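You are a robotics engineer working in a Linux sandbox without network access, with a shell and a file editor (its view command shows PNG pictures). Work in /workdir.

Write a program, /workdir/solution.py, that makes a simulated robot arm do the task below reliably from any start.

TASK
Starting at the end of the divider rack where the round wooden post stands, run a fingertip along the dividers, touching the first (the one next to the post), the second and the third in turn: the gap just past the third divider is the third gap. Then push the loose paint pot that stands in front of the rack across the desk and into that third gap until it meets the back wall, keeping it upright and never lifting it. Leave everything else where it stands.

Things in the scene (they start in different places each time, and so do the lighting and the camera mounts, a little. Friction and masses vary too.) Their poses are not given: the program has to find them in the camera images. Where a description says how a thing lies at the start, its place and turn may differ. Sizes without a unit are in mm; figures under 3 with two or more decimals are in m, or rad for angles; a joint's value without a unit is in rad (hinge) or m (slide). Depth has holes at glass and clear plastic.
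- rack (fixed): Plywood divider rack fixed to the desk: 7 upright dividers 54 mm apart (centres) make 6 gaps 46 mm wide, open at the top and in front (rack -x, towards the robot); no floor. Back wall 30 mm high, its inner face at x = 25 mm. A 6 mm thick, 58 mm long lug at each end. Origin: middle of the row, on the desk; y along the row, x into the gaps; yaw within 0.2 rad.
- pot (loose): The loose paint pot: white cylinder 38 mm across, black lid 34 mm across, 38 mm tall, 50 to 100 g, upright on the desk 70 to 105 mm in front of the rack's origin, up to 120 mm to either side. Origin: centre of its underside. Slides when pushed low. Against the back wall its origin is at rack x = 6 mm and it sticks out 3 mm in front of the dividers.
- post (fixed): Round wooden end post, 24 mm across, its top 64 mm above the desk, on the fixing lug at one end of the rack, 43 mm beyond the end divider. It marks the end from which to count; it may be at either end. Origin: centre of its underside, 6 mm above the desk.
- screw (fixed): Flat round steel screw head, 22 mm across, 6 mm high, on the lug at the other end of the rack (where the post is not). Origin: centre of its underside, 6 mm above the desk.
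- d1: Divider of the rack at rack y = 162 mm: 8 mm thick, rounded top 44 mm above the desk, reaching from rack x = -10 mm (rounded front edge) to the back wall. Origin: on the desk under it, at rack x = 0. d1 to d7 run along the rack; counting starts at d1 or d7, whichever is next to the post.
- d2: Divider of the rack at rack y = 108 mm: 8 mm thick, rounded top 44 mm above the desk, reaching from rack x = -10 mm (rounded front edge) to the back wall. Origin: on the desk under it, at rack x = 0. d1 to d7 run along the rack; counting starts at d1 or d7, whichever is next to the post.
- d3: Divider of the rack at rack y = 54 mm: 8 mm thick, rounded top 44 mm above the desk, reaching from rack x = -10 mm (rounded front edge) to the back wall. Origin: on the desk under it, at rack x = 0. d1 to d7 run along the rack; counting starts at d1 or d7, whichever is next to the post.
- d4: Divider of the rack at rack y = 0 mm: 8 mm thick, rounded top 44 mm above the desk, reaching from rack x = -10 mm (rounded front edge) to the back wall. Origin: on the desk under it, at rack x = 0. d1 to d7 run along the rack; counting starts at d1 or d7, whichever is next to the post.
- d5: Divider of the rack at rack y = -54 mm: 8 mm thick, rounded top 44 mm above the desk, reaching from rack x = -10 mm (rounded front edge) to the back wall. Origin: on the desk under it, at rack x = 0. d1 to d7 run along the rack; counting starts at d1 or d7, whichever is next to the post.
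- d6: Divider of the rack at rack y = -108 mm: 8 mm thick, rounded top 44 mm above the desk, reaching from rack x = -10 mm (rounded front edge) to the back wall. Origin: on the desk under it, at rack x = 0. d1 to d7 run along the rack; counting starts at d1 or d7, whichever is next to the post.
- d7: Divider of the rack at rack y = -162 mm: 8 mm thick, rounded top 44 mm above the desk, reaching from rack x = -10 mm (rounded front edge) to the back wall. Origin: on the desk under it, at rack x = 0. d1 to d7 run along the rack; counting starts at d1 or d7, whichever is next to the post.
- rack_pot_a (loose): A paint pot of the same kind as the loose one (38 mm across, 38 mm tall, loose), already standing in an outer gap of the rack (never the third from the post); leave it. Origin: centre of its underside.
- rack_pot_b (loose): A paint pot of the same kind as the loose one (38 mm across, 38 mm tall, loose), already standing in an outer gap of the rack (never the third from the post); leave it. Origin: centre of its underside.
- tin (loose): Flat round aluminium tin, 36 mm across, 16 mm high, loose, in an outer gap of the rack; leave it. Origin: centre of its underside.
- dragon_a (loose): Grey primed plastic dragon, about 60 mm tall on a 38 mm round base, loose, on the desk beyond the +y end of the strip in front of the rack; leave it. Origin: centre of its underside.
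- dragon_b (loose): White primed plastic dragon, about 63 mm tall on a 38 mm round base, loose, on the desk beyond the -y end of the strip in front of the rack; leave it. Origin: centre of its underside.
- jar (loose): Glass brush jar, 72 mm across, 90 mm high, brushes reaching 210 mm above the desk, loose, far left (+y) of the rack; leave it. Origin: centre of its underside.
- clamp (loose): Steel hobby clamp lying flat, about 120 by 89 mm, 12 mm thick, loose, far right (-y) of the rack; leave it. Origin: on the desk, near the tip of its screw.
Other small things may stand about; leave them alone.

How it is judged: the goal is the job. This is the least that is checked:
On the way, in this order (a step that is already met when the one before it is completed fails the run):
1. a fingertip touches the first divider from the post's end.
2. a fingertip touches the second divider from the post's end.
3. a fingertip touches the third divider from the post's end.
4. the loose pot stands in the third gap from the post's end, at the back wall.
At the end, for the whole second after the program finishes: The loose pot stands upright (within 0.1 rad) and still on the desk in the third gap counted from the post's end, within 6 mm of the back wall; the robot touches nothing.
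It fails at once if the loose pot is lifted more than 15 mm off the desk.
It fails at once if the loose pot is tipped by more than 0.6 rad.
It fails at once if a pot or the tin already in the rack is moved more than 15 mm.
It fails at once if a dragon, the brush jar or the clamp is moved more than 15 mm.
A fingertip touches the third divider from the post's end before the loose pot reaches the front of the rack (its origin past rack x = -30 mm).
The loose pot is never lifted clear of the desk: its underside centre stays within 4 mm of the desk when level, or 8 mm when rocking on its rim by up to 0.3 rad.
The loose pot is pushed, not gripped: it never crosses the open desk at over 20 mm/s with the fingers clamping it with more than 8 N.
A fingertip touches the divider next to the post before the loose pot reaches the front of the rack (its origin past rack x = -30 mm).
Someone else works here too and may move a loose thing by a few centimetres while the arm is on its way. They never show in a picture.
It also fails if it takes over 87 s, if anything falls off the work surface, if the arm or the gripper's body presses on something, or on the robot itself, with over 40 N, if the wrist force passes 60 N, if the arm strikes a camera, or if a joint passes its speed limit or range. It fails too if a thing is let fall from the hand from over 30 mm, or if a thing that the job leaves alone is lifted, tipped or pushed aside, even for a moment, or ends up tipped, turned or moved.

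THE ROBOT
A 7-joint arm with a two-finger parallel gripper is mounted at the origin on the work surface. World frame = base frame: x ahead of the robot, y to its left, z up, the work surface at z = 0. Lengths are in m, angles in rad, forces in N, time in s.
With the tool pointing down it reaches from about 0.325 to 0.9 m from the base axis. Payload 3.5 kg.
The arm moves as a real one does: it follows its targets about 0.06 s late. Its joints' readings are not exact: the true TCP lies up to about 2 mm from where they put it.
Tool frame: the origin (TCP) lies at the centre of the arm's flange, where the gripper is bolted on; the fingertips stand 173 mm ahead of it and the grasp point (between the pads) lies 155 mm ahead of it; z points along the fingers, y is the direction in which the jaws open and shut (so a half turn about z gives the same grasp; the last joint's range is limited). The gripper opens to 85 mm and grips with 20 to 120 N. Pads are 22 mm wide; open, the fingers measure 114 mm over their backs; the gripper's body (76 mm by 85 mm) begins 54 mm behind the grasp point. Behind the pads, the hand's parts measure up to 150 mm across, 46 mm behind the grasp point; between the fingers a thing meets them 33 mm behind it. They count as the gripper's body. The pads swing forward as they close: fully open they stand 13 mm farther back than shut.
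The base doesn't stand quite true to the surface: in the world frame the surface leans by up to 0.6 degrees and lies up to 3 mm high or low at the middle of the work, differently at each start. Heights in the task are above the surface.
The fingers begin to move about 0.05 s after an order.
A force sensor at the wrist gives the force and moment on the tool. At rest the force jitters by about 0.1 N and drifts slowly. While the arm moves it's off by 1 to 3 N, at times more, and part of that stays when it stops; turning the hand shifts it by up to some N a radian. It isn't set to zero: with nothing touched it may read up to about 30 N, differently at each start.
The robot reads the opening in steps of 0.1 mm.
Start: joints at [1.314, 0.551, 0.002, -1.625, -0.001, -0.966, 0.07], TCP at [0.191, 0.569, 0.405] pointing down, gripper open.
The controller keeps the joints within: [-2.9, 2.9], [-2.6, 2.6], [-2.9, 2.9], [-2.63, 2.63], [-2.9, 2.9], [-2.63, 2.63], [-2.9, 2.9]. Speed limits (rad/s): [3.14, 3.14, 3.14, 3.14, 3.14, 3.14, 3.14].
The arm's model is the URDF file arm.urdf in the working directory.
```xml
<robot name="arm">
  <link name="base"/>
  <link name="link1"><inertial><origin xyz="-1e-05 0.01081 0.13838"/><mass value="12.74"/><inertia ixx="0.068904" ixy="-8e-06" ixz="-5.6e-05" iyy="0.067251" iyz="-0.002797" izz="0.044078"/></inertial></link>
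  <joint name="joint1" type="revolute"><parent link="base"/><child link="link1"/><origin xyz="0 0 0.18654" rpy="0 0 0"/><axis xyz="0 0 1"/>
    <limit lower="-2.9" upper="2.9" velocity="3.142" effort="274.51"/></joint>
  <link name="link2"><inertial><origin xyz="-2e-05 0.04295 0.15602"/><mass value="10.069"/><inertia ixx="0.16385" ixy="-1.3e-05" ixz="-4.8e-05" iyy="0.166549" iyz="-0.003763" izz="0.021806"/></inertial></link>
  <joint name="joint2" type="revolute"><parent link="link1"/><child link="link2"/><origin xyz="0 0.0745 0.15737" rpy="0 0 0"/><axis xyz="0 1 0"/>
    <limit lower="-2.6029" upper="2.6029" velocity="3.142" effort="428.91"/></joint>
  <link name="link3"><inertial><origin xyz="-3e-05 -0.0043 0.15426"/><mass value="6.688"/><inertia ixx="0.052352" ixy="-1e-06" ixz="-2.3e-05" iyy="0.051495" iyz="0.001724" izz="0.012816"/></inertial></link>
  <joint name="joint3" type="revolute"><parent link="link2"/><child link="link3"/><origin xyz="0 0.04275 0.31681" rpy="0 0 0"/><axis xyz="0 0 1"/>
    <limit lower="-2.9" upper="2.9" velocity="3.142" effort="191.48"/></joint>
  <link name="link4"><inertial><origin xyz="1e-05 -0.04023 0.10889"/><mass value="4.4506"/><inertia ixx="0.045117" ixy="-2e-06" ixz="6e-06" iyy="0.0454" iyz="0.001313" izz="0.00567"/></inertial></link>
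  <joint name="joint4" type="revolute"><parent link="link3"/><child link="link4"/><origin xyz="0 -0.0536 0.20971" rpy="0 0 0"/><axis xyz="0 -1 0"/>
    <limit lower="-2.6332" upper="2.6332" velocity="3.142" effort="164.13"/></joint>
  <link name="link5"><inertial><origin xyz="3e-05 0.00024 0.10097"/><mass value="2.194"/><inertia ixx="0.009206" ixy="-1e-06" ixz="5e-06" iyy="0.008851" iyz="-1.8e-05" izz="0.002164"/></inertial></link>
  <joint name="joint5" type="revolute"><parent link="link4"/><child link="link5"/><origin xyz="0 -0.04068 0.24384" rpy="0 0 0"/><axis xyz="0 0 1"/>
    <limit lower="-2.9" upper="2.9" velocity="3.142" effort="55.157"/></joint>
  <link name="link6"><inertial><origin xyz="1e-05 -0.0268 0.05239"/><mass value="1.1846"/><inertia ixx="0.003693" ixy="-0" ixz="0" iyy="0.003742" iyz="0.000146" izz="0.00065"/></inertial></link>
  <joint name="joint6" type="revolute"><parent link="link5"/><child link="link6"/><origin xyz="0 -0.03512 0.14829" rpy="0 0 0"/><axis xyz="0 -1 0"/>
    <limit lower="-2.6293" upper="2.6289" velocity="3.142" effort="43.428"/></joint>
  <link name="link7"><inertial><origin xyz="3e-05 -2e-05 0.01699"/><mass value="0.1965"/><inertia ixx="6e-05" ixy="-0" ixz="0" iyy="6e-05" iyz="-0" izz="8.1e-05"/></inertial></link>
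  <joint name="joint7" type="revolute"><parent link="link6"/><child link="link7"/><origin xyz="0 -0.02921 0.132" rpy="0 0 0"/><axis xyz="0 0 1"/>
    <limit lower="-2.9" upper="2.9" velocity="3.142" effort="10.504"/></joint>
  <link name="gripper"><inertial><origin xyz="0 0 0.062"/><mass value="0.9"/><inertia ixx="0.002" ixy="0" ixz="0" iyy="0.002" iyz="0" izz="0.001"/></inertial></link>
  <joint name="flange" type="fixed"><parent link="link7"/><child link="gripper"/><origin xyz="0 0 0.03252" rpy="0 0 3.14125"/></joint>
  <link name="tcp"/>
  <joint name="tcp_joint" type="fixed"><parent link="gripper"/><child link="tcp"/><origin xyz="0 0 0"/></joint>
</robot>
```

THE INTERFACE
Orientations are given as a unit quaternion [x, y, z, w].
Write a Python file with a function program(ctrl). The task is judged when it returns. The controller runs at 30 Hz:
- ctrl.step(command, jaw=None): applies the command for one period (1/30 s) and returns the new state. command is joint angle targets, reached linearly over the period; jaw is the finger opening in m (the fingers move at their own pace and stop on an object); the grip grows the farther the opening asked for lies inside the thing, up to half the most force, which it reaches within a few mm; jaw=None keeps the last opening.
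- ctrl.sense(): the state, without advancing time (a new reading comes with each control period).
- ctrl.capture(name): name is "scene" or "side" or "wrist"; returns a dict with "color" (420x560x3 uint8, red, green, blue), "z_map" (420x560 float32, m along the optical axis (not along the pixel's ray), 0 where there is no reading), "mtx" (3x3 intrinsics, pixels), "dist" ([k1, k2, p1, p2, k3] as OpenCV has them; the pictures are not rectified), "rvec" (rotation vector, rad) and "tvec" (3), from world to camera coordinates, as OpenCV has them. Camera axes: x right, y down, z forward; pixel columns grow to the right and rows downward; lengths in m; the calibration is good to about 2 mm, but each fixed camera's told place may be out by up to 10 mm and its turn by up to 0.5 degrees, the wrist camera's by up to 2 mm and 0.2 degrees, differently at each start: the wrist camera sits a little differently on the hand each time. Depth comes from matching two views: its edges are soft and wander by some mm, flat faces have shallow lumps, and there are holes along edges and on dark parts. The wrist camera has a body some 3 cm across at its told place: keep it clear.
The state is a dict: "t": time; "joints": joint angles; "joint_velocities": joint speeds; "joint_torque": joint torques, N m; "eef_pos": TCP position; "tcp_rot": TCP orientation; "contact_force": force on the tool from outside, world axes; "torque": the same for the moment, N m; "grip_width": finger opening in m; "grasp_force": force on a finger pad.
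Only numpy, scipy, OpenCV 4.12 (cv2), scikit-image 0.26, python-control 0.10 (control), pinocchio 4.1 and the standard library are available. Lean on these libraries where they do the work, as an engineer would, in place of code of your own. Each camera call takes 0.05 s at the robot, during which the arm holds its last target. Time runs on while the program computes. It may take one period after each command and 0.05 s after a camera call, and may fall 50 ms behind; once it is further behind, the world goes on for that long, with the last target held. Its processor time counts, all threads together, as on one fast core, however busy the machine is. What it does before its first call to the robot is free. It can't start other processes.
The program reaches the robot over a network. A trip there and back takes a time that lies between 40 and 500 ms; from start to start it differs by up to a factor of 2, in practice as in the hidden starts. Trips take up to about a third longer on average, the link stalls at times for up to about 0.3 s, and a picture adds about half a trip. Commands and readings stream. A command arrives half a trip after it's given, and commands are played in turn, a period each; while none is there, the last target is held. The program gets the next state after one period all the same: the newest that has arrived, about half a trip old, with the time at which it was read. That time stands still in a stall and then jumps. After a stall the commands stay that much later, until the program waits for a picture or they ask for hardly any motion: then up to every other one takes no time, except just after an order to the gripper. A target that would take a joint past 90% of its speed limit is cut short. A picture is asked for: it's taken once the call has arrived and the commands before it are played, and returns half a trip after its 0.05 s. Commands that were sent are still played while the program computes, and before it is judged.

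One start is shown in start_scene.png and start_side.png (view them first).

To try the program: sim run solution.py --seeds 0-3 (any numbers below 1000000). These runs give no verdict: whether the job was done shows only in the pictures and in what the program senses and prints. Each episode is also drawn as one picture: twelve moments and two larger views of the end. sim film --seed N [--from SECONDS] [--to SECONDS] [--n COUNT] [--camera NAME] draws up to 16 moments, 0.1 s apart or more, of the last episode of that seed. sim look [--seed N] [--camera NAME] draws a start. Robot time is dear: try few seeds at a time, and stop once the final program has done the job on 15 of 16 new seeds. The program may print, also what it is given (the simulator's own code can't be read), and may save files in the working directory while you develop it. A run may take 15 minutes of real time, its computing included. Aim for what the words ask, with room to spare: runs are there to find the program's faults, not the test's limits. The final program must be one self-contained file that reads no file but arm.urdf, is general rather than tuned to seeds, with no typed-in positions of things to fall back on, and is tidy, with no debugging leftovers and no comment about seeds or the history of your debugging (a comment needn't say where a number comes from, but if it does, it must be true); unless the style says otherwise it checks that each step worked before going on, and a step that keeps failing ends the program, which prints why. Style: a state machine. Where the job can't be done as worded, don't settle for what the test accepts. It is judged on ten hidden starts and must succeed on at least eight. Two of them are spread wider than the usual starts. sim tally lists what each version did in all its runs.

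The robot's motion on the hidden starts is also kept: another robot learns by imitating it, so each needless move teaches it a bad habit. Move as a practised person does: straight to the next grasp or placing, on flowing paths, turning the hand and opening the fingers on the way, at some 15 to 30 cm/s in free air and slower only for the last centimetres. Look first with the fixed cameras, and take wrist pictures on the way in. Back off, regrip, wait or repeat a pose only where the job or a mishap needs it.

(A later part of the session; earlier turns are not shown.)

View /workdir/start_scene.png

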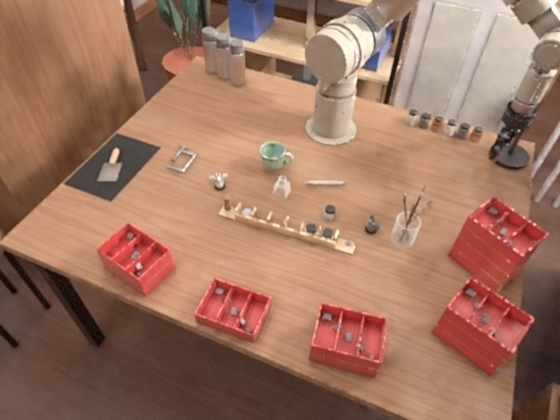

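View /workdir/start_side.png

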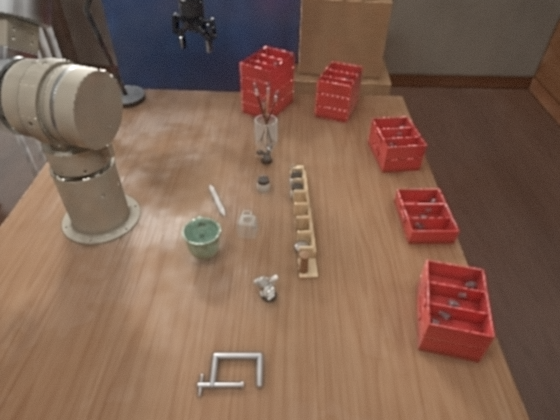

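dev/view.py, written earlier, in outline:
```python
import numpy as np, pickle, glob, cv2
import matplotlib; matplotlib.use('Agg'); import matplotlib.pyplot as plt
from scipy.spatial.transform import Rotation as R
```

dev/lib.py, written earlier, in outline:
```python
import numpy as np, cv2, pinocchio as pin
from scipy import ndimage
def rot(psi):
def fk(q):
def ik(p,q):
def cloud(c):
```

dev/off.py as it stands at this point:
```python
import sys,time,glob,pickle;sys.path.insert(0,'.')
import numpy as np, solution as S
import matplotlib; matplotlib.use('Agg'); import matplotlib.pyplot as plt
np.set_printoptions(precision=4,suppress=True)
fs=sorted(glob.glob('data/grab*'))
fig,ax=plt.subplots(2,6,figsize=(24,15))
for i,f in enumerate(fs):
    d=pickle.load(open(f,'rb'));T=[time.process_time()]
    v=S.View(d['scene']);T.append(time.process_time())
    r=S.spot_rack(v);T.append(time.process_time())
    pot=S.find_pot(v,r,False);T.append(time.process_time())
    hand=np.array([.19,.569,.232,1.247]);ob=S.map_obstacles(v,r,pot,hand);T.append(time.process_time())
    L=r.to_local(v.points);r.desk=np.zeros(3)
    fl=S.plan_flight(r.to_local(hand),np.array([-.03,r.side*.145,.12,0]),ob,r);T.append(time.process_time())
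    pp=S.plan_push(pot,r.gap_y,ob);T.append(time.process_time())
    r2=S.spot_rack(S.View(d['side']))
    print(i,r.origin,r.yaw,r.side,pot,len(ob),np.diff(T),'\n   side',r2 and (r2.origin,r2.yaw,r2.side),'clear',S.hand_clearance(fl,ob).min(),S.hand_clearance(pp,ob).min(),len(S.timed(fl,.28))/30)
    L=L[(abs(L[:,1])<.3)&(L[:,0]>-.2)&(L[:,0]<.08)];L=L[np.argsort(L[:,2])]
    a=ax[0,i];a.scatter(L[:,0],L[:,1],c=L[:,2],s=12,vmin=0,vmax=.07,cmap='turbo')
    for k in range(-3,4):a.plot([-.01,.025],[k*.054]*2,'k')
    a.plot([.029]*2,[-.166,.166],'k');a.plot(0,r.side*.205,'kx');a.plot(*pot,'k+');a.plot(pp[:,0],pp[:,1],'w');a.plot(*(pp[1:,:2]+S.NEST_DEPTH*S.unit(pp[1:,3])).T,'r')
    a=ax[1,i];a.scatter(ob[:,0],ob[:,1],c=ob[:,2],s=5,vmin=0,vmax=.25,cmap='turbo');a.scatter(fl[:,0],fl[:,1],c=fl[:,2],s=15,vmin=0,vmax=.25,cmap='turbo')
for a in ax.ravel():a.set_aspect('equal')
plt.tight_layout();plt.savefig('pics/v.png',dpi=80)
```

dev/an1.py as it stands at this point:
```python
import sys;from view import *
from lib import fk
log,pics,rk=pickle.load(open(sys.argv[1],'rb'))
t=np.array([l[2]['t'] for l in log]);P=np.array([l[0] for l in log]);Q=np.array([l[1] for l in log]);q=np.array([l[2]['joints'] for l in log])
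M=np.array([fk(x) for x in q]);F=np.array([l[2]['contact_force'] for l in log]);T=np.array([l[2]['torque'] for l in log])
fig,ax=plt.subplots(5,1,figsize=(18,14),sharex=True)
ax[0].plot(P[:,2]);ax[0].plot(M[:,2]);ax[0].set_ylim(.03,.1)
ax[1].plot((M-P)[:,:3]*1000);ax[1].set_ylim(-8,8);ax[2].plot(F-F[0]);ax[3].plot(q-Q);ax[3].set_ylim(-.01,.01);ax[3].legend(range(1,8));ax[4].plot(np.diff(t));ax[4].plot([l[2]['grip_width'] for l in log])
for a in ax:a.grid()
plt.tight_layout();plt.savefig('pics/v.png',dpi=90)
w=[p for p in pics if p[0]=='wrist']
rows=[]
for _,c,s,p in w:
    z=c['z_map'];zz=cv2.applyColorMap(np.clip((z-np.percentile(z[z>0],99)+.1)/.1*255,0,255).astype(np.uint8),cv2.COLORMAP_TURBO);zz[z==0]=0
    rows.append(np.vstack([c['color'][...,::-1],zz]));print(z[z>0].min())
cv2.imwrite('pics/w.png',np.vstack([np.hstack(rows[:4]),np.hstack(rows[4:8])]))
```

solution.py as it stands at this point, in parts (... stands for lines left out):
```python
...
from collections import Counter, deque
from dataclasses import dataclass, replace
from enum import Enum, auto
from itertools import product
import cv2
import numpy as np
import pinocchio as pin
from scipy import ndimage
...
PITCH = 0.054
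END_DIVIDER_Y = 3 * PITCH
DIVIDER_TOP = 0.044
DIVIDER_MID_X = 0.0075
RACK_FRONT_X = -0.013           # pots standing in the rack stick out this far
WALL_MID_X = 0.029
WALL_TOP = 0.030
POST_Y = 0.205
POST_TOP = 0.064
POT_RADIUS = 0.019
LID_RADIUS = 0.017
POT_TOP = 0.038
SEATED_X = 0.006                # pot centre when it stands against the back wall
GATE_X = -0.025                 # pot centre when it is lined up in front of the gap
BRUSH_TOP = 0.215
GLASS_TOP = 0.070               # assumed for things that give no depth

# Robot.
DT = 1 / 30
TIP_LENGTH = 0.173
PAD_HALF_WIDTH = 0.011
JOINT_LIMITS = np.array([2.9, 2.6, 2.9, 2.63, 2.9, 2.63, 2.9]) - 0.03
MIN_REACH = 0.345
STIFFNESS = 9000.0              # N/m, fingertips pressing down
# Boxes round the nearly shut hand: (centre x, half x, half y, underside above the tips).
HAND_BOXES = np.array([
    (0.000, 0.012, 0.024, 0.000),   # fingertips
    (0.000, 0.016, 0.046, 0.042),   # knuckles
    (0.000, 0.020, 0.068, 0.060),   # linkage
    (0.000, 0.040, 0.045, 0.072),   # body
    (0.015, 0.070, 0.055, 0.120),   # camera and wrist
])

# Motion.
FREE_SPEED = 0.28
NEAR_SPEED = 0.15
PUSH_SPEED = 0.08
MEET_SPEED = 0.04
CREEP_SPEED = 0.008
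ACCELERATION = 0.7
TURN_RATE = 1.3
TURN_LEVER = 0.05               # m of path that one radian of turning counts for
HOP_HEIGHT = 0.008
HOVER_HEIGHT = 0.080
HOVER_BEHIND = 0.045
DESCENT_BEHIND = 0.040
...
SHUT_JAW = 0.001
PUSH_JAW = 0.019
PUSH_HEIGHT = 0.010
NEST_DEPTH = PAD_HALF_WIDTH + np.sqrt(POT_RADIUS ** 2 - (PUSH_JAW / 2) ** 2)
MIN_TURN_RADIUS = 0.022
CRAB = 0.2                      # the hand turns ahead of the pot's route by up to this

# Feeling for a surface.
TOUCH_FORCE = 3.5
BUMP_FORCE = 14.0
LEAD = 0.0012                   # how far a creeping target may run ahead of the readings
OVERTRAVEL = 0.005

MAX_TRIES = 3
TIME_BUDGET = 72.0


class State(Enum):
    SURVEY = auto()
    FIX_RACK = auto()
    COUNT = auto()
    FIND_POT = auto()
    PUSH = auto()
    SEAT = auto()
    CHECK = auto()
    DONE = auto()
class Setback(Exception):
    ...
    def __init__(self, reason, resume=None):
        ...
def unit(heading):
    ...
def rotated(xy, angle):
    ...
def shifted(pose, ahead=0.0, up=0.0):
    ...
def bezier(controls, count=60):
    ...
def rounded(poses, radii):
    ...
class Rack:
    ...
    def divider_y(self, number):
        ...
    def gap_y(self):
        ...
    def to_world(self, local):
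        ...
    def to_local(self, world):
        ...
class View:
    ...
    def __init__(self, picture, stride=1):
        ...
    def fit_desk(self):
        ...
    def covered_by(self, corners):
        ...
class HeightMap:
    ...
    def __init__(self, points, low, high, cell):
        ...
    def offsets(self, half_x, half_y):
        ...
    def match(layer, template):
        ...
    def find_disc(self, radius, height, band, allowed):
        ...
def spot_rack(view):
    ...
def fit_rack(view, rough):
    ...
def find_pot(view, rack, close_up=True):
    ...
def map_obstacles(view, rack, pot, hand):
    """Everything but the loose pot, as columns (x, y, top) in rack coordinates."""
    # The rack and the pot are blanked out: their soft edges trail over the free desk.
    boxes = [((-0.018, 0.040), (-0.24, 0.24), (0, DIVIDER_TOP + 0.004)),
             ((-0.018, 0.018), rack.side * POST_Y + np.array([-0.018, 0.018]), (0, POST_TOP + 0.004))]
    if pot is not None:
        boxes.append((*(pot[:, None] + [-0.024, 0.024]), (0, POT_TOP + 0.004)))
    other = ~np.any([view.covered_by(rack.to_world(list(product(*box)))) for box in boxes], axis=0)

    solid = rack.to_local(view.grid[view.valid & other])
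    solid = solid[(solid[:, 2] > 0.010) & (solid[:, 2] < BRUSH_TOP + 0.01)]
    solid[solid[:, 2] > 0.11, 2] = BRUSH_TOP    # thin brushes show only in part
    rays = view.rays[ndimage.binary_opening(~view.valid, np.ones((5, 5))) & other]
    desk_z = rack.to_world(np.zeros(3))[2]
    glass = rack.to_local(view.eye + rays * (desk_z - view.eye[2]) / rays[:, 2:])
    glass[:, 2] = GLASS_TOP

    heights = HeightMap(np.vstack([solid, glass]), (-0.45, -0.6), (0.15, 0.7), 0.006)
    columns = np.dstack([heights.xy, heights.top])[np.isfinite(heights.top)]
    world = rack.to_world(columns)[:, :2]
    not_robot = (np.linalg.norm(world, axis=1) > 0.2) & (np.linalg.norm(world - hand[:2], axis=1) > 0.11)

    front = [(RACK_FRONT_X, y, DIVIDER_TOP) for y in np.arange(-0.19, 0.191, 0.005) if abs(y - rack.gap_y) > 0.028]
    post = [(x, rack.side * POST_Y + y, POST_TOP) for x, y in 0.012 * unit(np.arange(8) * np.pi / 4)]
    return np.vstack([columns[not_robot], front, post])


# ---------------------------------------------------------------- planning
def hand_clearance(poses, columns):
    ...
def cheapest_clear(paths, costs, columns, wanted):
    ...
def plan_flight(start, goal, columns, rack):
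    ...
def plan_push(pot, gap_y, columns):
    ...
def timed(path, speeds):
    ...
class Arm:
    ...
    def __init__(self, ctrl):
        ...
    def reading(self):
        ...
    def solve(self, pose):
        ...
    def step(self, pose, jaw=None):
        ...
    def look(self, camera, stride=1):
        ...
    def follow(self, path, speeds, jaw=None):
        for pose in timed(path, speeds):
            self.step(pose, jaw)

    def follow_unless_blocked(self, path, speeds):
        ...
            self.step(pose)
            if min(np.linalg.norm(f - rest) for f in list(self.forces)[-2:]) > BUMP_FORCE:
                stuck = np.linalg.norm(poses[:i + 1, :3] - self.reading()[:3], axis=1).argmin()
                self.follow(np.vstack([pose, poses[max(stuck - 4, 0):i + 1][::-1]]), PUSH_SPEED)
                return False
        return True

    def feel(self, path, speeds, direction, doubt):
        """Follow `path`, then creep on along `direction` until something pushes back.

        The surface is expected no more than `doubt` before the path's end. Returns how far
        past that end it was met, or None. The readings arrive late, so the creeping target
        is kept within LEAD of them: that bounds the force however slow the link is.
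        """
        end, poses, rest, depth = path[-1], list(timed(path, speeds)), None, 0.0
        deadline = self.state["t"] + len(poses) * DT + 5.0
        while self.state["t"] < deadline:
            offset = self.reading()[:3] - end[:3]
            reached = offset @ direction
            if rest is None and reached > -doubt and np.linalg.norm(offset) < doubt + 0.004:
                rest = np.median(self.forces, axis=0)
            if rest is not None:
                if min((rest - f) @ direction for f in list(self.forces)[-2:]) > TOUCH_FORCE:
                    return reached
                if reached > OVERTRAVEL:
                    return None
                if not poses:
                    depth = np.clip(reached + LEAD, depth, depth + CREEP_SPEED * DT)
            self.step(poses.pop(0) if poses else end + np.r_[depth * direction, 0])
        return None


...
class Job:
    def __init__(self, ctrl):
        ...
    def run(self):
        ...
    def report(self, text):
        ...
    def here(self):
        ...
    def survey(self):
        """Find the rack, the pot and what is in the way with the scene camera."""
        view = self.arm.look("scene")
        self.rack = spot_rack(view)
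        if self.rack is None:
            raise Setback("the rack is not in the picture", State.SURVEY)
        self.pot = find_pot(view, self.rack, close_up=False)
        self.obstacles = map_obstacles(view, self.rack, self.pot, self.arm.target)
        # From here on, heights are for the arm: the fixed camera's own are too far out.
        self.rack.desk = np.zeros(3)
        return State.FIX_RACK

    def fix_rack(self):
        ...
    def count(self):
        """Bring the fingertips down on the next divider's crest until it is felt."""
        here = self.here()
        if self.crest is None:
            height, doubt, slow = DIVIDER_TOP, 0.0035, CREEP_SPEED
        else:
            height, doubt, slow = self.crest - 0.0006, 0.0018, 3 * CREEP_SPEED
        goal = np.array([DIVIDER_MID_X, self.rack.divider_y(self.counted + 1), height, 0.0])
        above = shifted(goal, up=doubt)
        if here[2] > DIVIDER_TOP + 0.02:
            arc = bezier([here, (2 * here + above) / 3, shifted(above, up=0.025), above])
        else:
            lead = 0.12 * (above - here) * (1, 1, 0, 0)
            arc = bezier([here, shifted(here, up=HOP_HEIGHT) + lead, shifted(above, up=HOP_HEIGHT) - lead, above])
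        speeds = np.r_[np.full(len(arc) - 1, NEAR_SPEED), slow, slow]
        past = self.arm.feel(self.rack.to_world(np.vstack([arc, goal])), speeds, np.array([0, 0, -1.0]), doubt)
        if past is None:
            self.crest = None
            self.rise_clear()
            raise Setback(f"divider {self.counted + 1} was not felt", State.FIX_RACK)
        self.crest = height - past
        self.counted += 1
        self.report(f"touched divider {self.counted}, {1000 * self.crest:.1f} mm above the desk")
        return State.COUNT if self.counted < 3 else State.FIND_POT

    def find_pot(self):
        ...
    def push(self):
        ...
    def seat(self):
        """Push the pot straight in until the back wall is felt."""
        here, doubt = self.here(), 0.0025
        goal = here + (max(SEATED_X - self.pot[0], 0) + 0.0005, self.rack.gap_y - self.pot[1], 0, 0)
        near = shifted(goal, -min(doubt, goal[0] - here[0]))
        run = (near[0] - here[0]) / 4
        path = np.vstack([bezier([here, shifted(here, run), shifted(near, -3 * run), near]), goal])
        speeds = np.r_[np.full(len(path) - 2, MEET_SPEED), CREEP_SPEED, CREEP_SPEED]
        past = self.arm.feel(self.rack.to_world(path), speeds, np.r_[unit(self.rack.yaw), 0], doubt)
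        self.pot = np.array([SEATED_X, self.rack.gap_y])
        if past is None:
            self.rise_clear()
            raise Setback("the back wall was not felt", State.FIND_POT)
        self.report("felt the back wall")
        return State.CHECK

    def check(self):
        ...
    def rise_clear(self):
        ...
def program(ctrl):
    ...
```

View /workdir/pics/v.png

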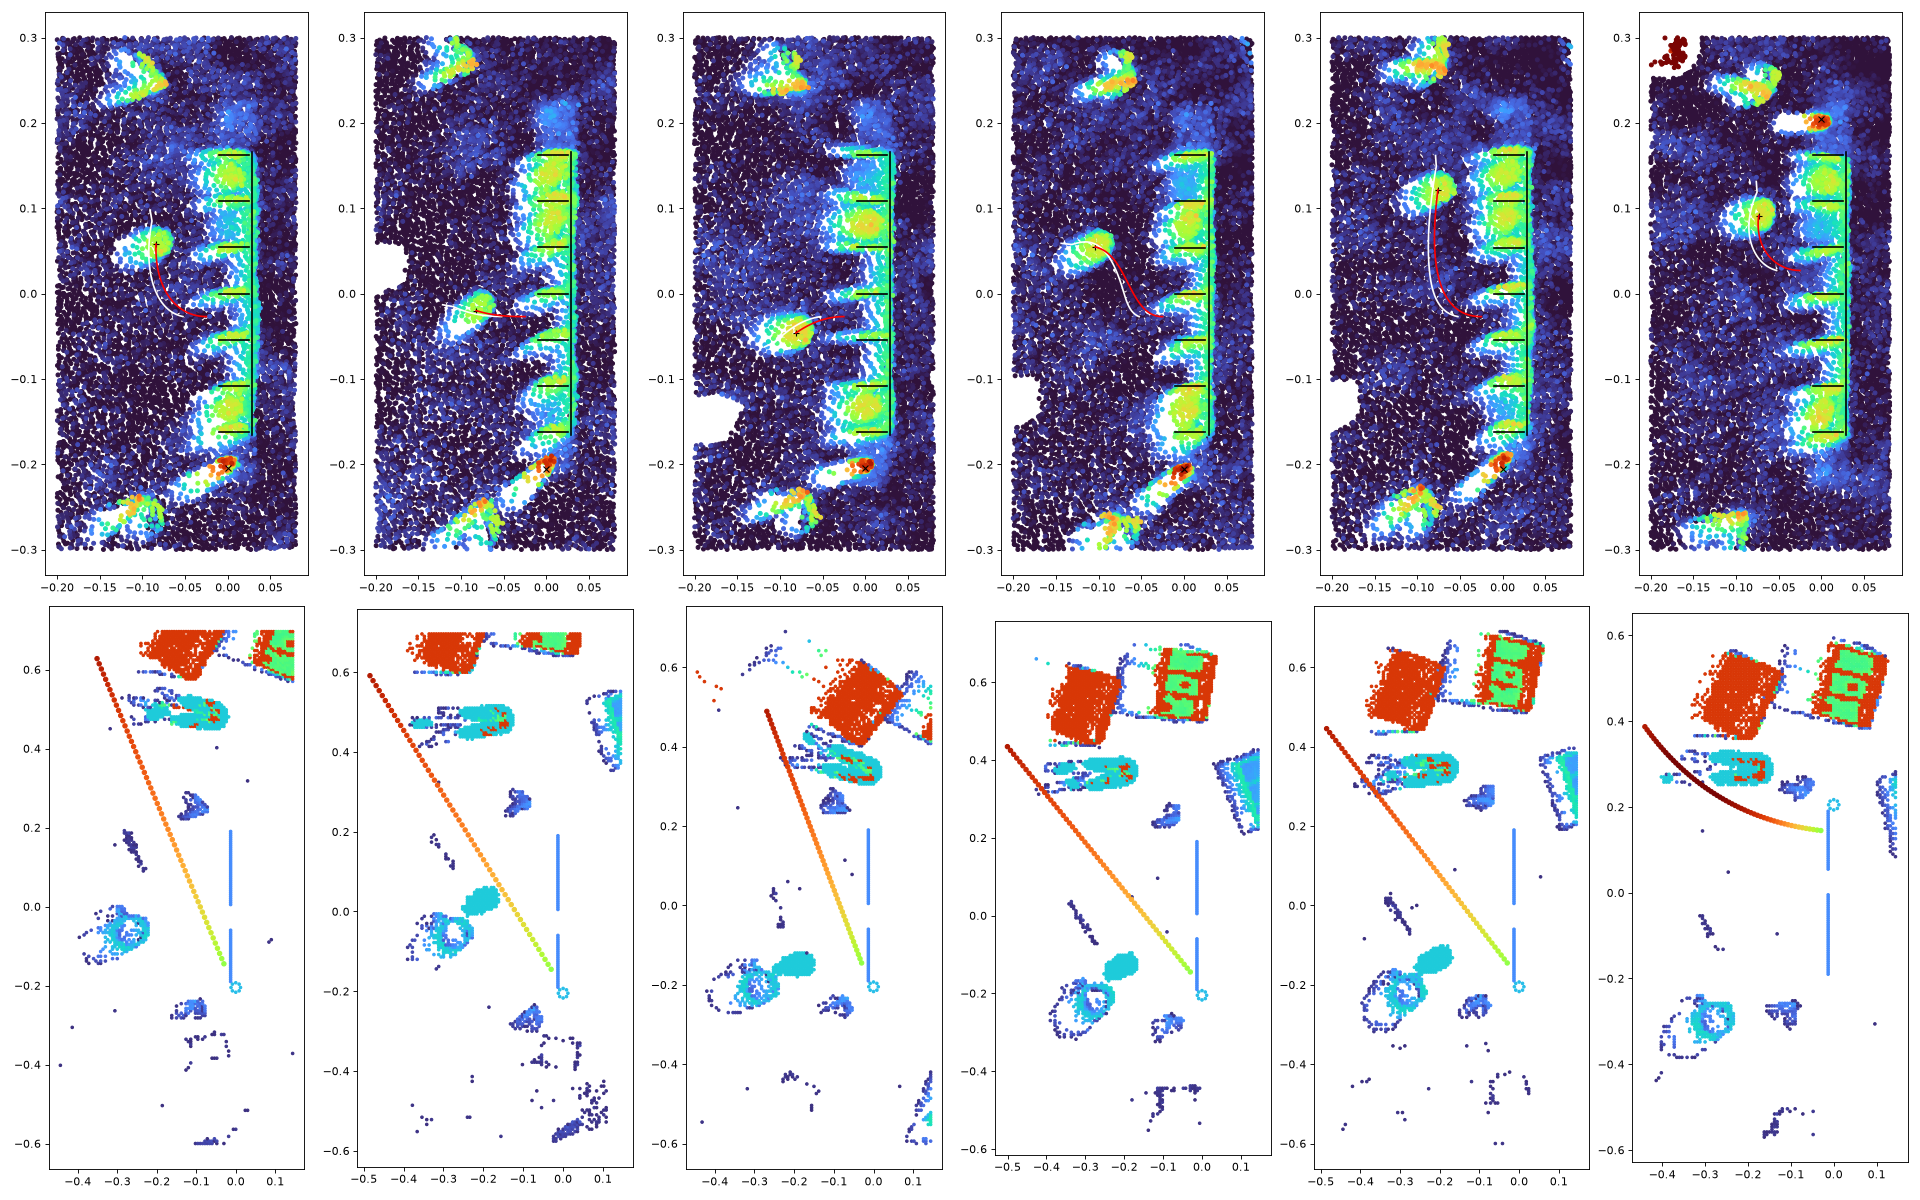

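```bash
cd /workdir; python - <<'E'
s=open('solution.py').read()
old=s[s.index("    solid = rack.to_local(view.grid[view.valid & other])"):s.index("    rays = view.rays[ndimage")]
s=s.replace(old,'''    local = rack.to_local(view.grid)
    height = np.where(view.valid, local[..., 2], 0)
    raised = (height > 0.025) | (cv2.medianBlur(np.float32(height), 5) > 0.011)
    solid = local[view.valid & other & raised & (height < BRUSH_TOP + 0.01)]
''')
old=s[s.index("    columns = np.dstack([heights.xy"):s.index("    front = [(RACK_FRONT_X")]
s=s.replace(old,'''    world = rack.to_world(np.dstack([heights.xy, np.zeros_like(heights.top)]))[..., :2]
    heights.top[(np.linalg.norm(world, axis=-1) < 0.2) | (np.linalg.norm(world - hand[:2], axis=-1) < 0.11)] = -np.inf
    # Thin brushes show only in part, so tall things are taken to be taller and wider.
    heights.top[ndimage.binary_dilation(heights.top > 0.11, iterations=4)] = BRUSH_TOP
    columns = np.dstack([heights.xy, heights.top])[np.isfinite(heights.top)]

''').replace("columns[not_robot], front","columns, front")
s=s.replace('''        """Find the rack, the pot and what is in the way with the scene camera."""
        view = self.arm.look("scene")''','''        """Find the rack, the pot and what is in the way with a fixed camera."""
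        view = self.arm.look(("scene", "side")[self.failures[State.SURVEY] % 2])''')
open('solution.py','w').write(s)
E
cat > dev/logged.py <<'E'
import sys,pickle,time;sys.path.insert(0,'.')
import numpy as np, solution as S
class Proxy:
    def __init__(s,c):s.c=c;s.log=[];s.pics=[]
    def sense(s):return s.c.sense()
    def step(s,q,jaw=None):
        r=s.c.step(q,jaw);s.log.append((s.job.arm.target.copy(),np.array(q),r));return r
    def capture(s,n):
        r=s.c.capture(n);s.pics.append((n,r,s.c.sense(),len(s.log)));return r
def program(ctrl):
    p=Proxy(ctrl);j=p.job=S.Job(p)
    fp=S.find_pot
    def f(v,r,close_up=True):
        o=fp(v,r,close_up)
        if not close_up:print('scene pot',None if o is None else np.round(o*1000,1),'rack',r.origin,round(r.yaw,2))
        return o
    S.find_pot=f
    try:j.run()
    finally:
        n='data/run_%03d_%04d.pkl'%(j.rack.origin[0]*1000,j.rack.origin[1]*1000);print(n)
        pickle.dump((p.log,p.pics,(j.rack.origin,j.rack.yaw,j.rack.desk,j.rack.side),j.obstacles),open(n,'wb'))
E
cat > dev/an3.py <<'E'
import sys;sys.path.insert(0,'.');from view import *
from lib import fk
import solution as S
log,pics,rk,ob=pickle.load(open(sys.argv[1],'rb'));rack=S.Rack(*rk)
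t=np.array([l[2]['t'] for l in log]);P=rack.to_local([l[0] for l in log]);q=np.array([l[2]['joints'] for l in log])
M=rack.to_local([fk(x) for x in q]);F=np.array([l[2]['contact_force'] for l in log]);F=F-F[0];F[:,:2]=S.rotated(F[:,:2],-rack.yaw)
fig=plt.figure(figsize=(20,15));g=fig.add_gridspec(5,2,width_ratios=(3,1));ax=[fig.add_subplot(g[i,0]) for i in range(5)]
ax[0].plot(t,P[:,2]);ax[0].plot(t,M[:,2]);ax[0].set_ylim(0,.13)
ax[1].plot(t,np.linalg.norm(np.gradient(P[:,:3],axis=0),axis=1)*30);ax[1].plot(t,np.gradient(P[:,3])*3);ax[2].plot(t,F,'.-');ax[3].plot(t,P[:,0]);ax[3].plot(t,M[:,0]);ax[3].set_ylim(-.15,.02);ax[4].plot(t,[l[2]['grip_width']*1000 for l in log]);ax[4].plot(t,[l[2]['grasp_force'] for l in log]);ax[4].set_ylim(0,30)
for a in ax:a.grid()
a=fig.add_subplot(g[:3,1]);a.scatter(ob[:,0],ob[:,1],c='k',s=2);a.scatter(M[:,0],M[:,1],c=M[:,2],s=6,vmin=0,vmax=.13,cmap='turbo');a.set_xlim(-.22,.05);a.set_ylim(-.3,.3);a.set_aspect('equal')
a=fig.add_subplot(g[3:,1]);a.plot(M[:,1],M[:,2],'.-');a.set_xlim(-.2,.2);a.set_ylim(0,.13);a.grid()
plt.tight_layout();plt.savefig('pics/v.png',dpi=90)
w=[p[1]['color'][...,::-1] for p in pics if p[0]=='wrist']
cv2.imwrite('pics/w.png',np.hstack(w))
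E
OMP_NUM_THREADS=1 python dev/off.py | grep side; sim run dev/logged.py --seeds 1
```

```text
   side (array([ 0.566, -0.04 ]), np.float64(0.04000000000000037), -1) clear 0.06244549126591579 0.024778853941664854 3.566666666666667
   side (array([ 0.582, -0.092]), np.float64(-0.1599999999999998), -1) clear 0.06311568435485933 0.013478674412619863 3.6666666666666665
   side (array([0.538, 0.132]), np.float64(0.1800000000000005), -1) clear 0.059230103943209995 0.02417454699894391 3.0
   side (array([0.598, 0.04 ]), np.float64(-0.19999999999999984), -1) clear 0.06272391442968413 0.024770765664981317 3.2666666666666666
   side (array([0.598, 0.056]), np.float64(-0.1599999999999998), -1) clear 0.04306089924404042 0.01952233972124809 3.2666666666666666
   side (array([0.59 , 0.152]), np.float64(-0.09999999999999976), 1) clear 0.04399111286331937 0.017347649062706146 2.533333333333333
seed 1: ran (16.1 s, 0.26 s of it while the program computed)
  peaks (forces smoothed over 0.04 s; joint_speed as a share of its limit): {'wrist_N': 30.2, 'joint_speed': 0.28}
  printed:
    scene pot [-81.1 -46. ] rack [0.542 0.136] 0.18
      3.8 s  rack at [0.532 0.136], yaw 0.19, post at its -y end
      5.7 s  touched divider 1, 43.5 mm above the desk
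      6.6 s  touched divider 2, 43.4 mm above the desk
      7.6 s  touched divider 3, 43.4 mm above the desk
      9.0 s  pot at rack [-77.7 -46. ] mm
     11.3 s  pot at the gap's mouth, 1.2 mm off its middle
     13.5 s  felt the back wall
     14.7 s  pot -0.1 mm from the back wall, -0.6 mm off the gap's middle
    Done: the pot stands at the back of the third gap.
    data/run_532_0136.pkl
seed 1 drawn, picture: /workdir/pics/film_8_1.png
1 run
```

```bash
cd /workdir; python dev/an3.py data/run_532_0136.pkl
```

View /workdir/pics/v.png

View /workdir/pics/w.png

View /workdir/pics/film_8_1.png

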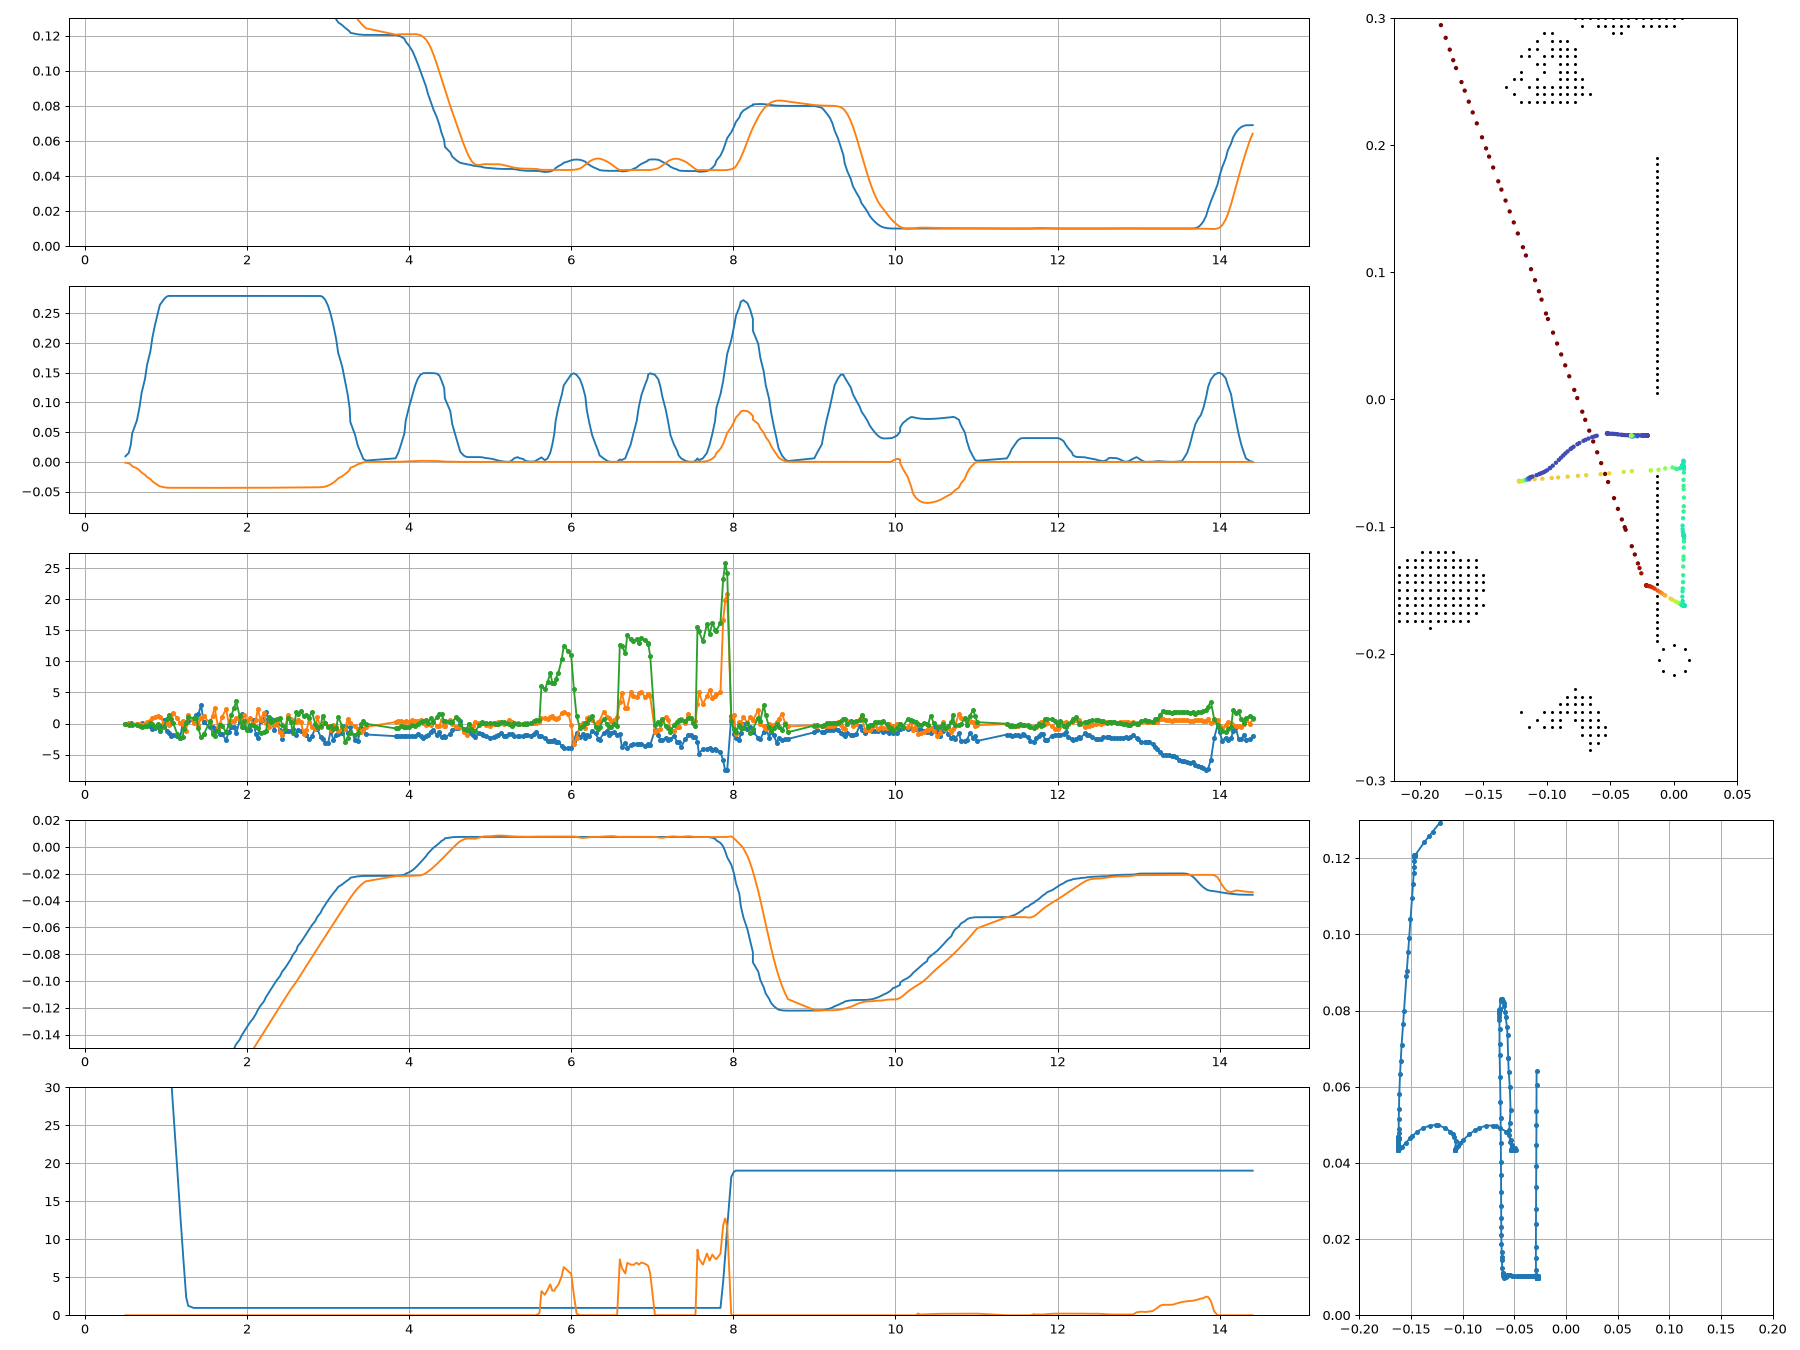

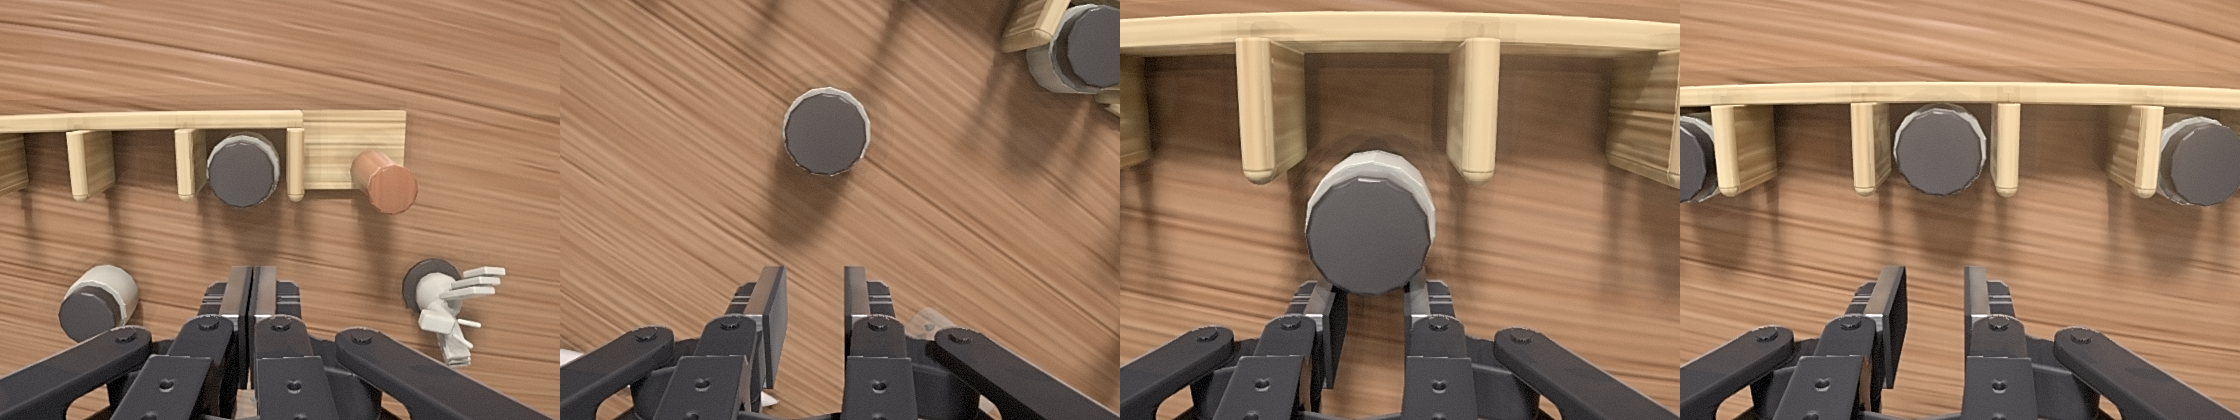

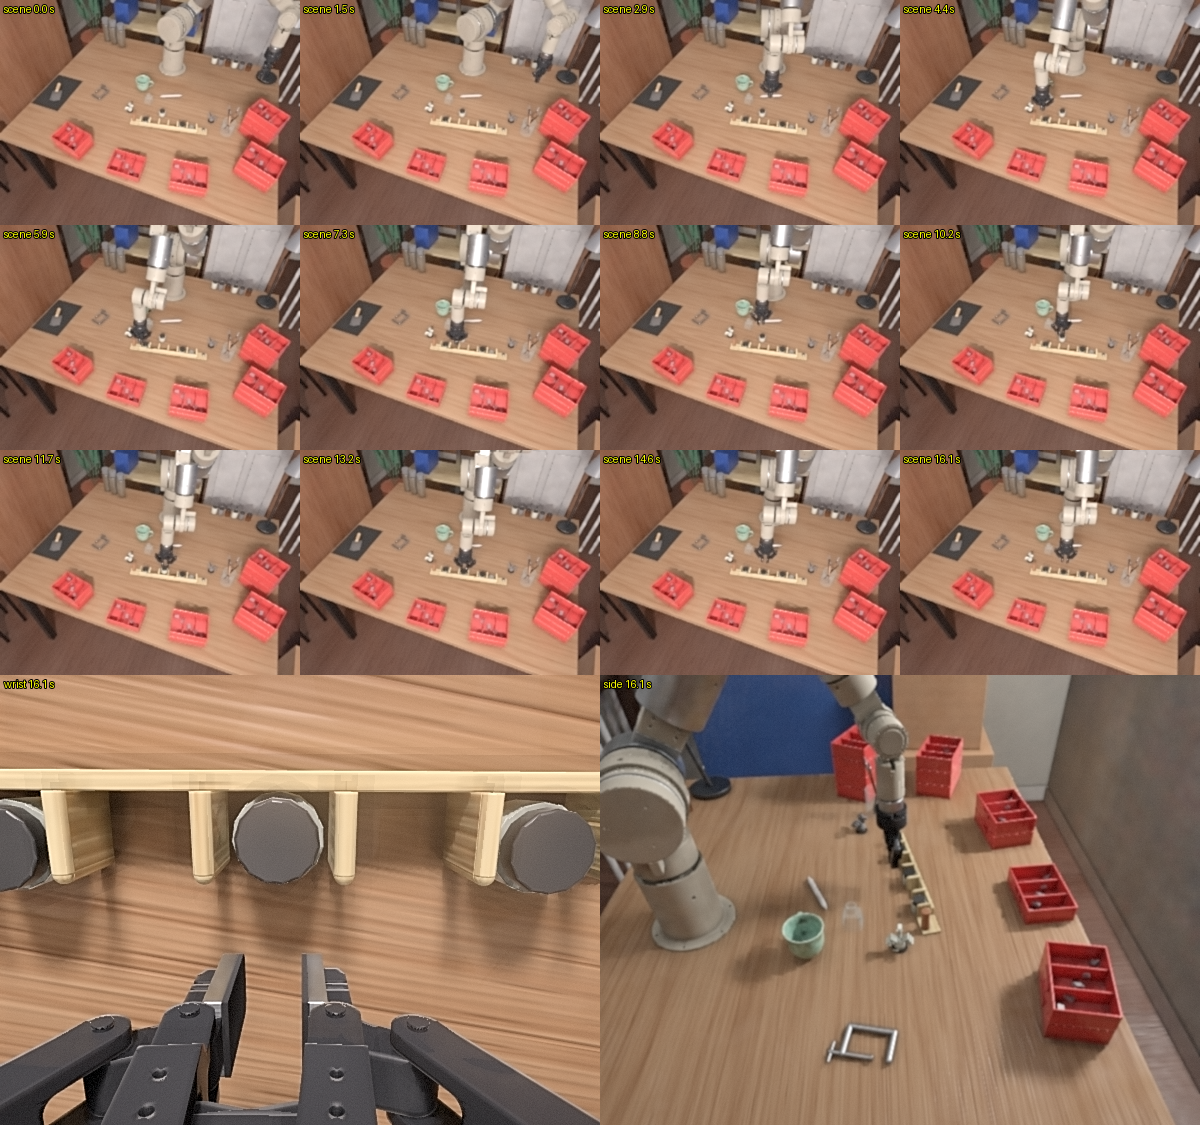

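```bash
cd /workdir; python - <<'E'
s=open('solution.py').read()
def rep(a,b):
    global s
    assert s.count(a)==1,a
    s=s.replace(a,b)
rep("STIFFNESS = 9000.0              # N/m, fingertips pressing down\n","")
rep("CREEP_SPEED = 0.008","CREEP_SPEED = 0.010")
rep('''TOUCH_FORCE = 3.5
BUMP_FORCE = 14.0
LEAD = 0.0012                   # how far a creeping target may run ahead of the readings
OVERTRAVEL = 0.005
''','''PAD_TOUCH_FORCE = 1.2
WRIST_TOUCH_FORCE = 4.5
BUMP_FORCE = 14.0
OVERTRAVEL = 0.005
# How far a creeping target may run ahead of the readings; the hand is stiffest end-on.
LEAD_DOWN = 0.0015
LEAD_AHEAD = 0.003
''')
rep('''        for pose in timed(path, speeds):
            self.step(pose, jaw)
''','''        """Follow `path`, setting the jaw once the fingers are clear of where it starts."""
        for pose in timed(path, speeds):
            self.step(pose, jaw if np.linalg.norm(pose[:3] - path[0, :3]) > 0.015 else None)
''')
rep("def feel(self, path, speeds, direction, doubt):","def feel(self, path, speeds, direction, doubt, lead):")
rep("within LEAD of them","within `lead` of them")
rep("reached + LEAD,","reached + lead,")
rep('''                if min((rest - f) @ direction for f in list(self.forces)[-2:]) > TOUCH_FORCE:
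''','''                pushback = min((rest - f) @ direction for f in list(self.forces)[-2:])
                if self.state["grasp_force"] > PAD_TOUCH_FORCE or pushback > WRIST_TOUCH_FORCE:
''')
rep("self.crest - 0.0006, 0.0018, 3 * CREEP_SPEED","self.crest - 0.0003, 0.0018, 2 * CREEP_SPEED")
rep('''        past = self.arm.feel(self.rack.to_world(np.vstack([arc, goal])), speeds, np.array([0, 0, -1.0]), doubt)
''','''        path = self.rack.to_world(np.vstack([arc, goal]))
        past = self.arm.feel(path, speeds, np.array([0, 0, -1.0]), doubt, LEAD_DOWN)
''')
rep("here, doubt = self.here(), 0.0025","here, doubt = self.here(), 0.004")
rep("0) + 0.0005, self.rack.gap_y","0) + 0.002, self.rack.gap_y")
rep("np.r_[unit(self.rack.yaw), 0], doubt)","np.r_[unit(self.rack.yaw), 0], doubt, LEAD_AHEAD)")
open('solution.py','w').write(s)
E
sim run dev/logged.py --seeds 2-5
```

```text
seed 2: ran (15.62 s, 0.35 s of it while the program computed)
  peaks (forces smoothed over 0.04 s; joint_speed as a share of its limit): {'wrist_N': 12.41, 'joint_speed': 0.23}
  printed:
    scene pot [-82.2 -20. ] rack [ 0.574 -0.092] -0.16
      4.4 s  rack at [ 0.57  -0.102], yaw -0.16, post at its -y end
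      5.9 s  touched divider 1, 45.0 mm above the desk
      6.8 s  touched divider 2, 45.0 mm above the desk
      7.7 s  touched divider 3, 45.1 mm above the desk
      9.1 s  pot at rack [-81.9 -17.5] mm
     11.5 s  pot at the gap's mouth, -1.0 mm off its middle
     13.1 s  felt the back wall
     14.2 s  pot -0.2 mm from the back wall, -0.1 mm off the gap's middle
    Done: the pot stands at the back of the third gap.
    data/run_569_-101.pkl
seed 3: ran (16.82 s, 0.29 s of it while the program computed)
  peaks (forces smoothed over 0.04 s; joint_speed as a share of its limit): {'wrist_N': 11.83, 'joint_speed': 0.51}
  printed:
    scene pot [-84.1  57.9] rack [ 0.566 -0.044] 0.04
      4.3 s  rack at [ 0.559 -0.042], yaw 0.03, post at its -y end
      5.9 s  touched divider 1, 44.0 mm above the desk
      6.8 s  touched divider 2, 43.9 mm above the desk
      7.8 s  touched divider 3, 43.7 mm above the desk
      9.6 s  pot at rack [-85.5  56.8] mm
     12.9 s  pot at the gap's mouth, -1.8 mm off its middle
     14.3 s  felt the back wall
     15.5 s  pot -0.1 mm from the back wall, 1.4 mm off the gap's middle
    Done: the pot stands at the back of the third gap.
    data/run_558_-041.pkl
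seed 4: ran (16.92 s, 0.3 s of it while the program computed)
  peaks (forces smoothed over 0.04 s; joint_speed as a share of its limit): {'wrist_N': 14.19, 'joint_speed': 0.53}
  printed:
    scene pot [-75.8 121.8] rack [0.598 0.052] -0.16
      4.0 s  rack at [0.603 0.059], yaw -0.16, post at its -y end
      5.1 s  touched divider 1, 46.4 mm above the desk
      6.0 s  touched divider 2, 46.4 mm above the desk
      6.9 s  touched divider 3, 46.5 mm above the desk
      8.8 s  pot at rack [-78.  115.5] mm
     12.9 s  pot at the gap's mouth, -1.1 mm off its middle
     14.5 s  felt the back wall
     15.6 s  pot -0.5 mm from the back wall, 0.6 mm off the gap's middle
    Done: the pot stands at the back of the third gap.
    data/run_602_0058.pkl
seed 5: ran (15.15 s, 0.33 s of it while the program computed)
  peaks (forces smoothed over 0.04 s; joint_speed as a share of its limit): {'wrist_N': 11.14, 'joint_speed': 0.47}
  printed:
    scene pot [-73.4  91.4] rack [0.598 0.148] -0.08
      3.2 s  rack at [0.593 0.15 ], yaw -0.09, post at its +y end
      4.3 s  touched divider 1, 45.4 mm above the desk
      5.3 s  touched divider 2, 45.2 mm above the desk
      6.2 s  touched divider 3, 45.1 mm above the desk
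      8.0 s  pot at rack [-74.   93.3] mm
     11.1 s  pot at the gap's mouth, -1.6 mm off its middle
     12.7 s  felt the back wall
     13.8 s  pot -0.1 mm from the back wall, -0.1 mm off the gap's middle
    Done: the pot stands at the back of the third gap.
    data/run_593_0150.pkl
seed 2 drawn, picture: /workdir/pics/film_12_2.png
seed 3 drawn, picture: /workdir/pics/film_12_3.png
seed 4 drawn, picture: /workdir/pics/film_12_4.png
seed 5 drawn, picture: /workdir/pics/film_12_5.png
4 run
```

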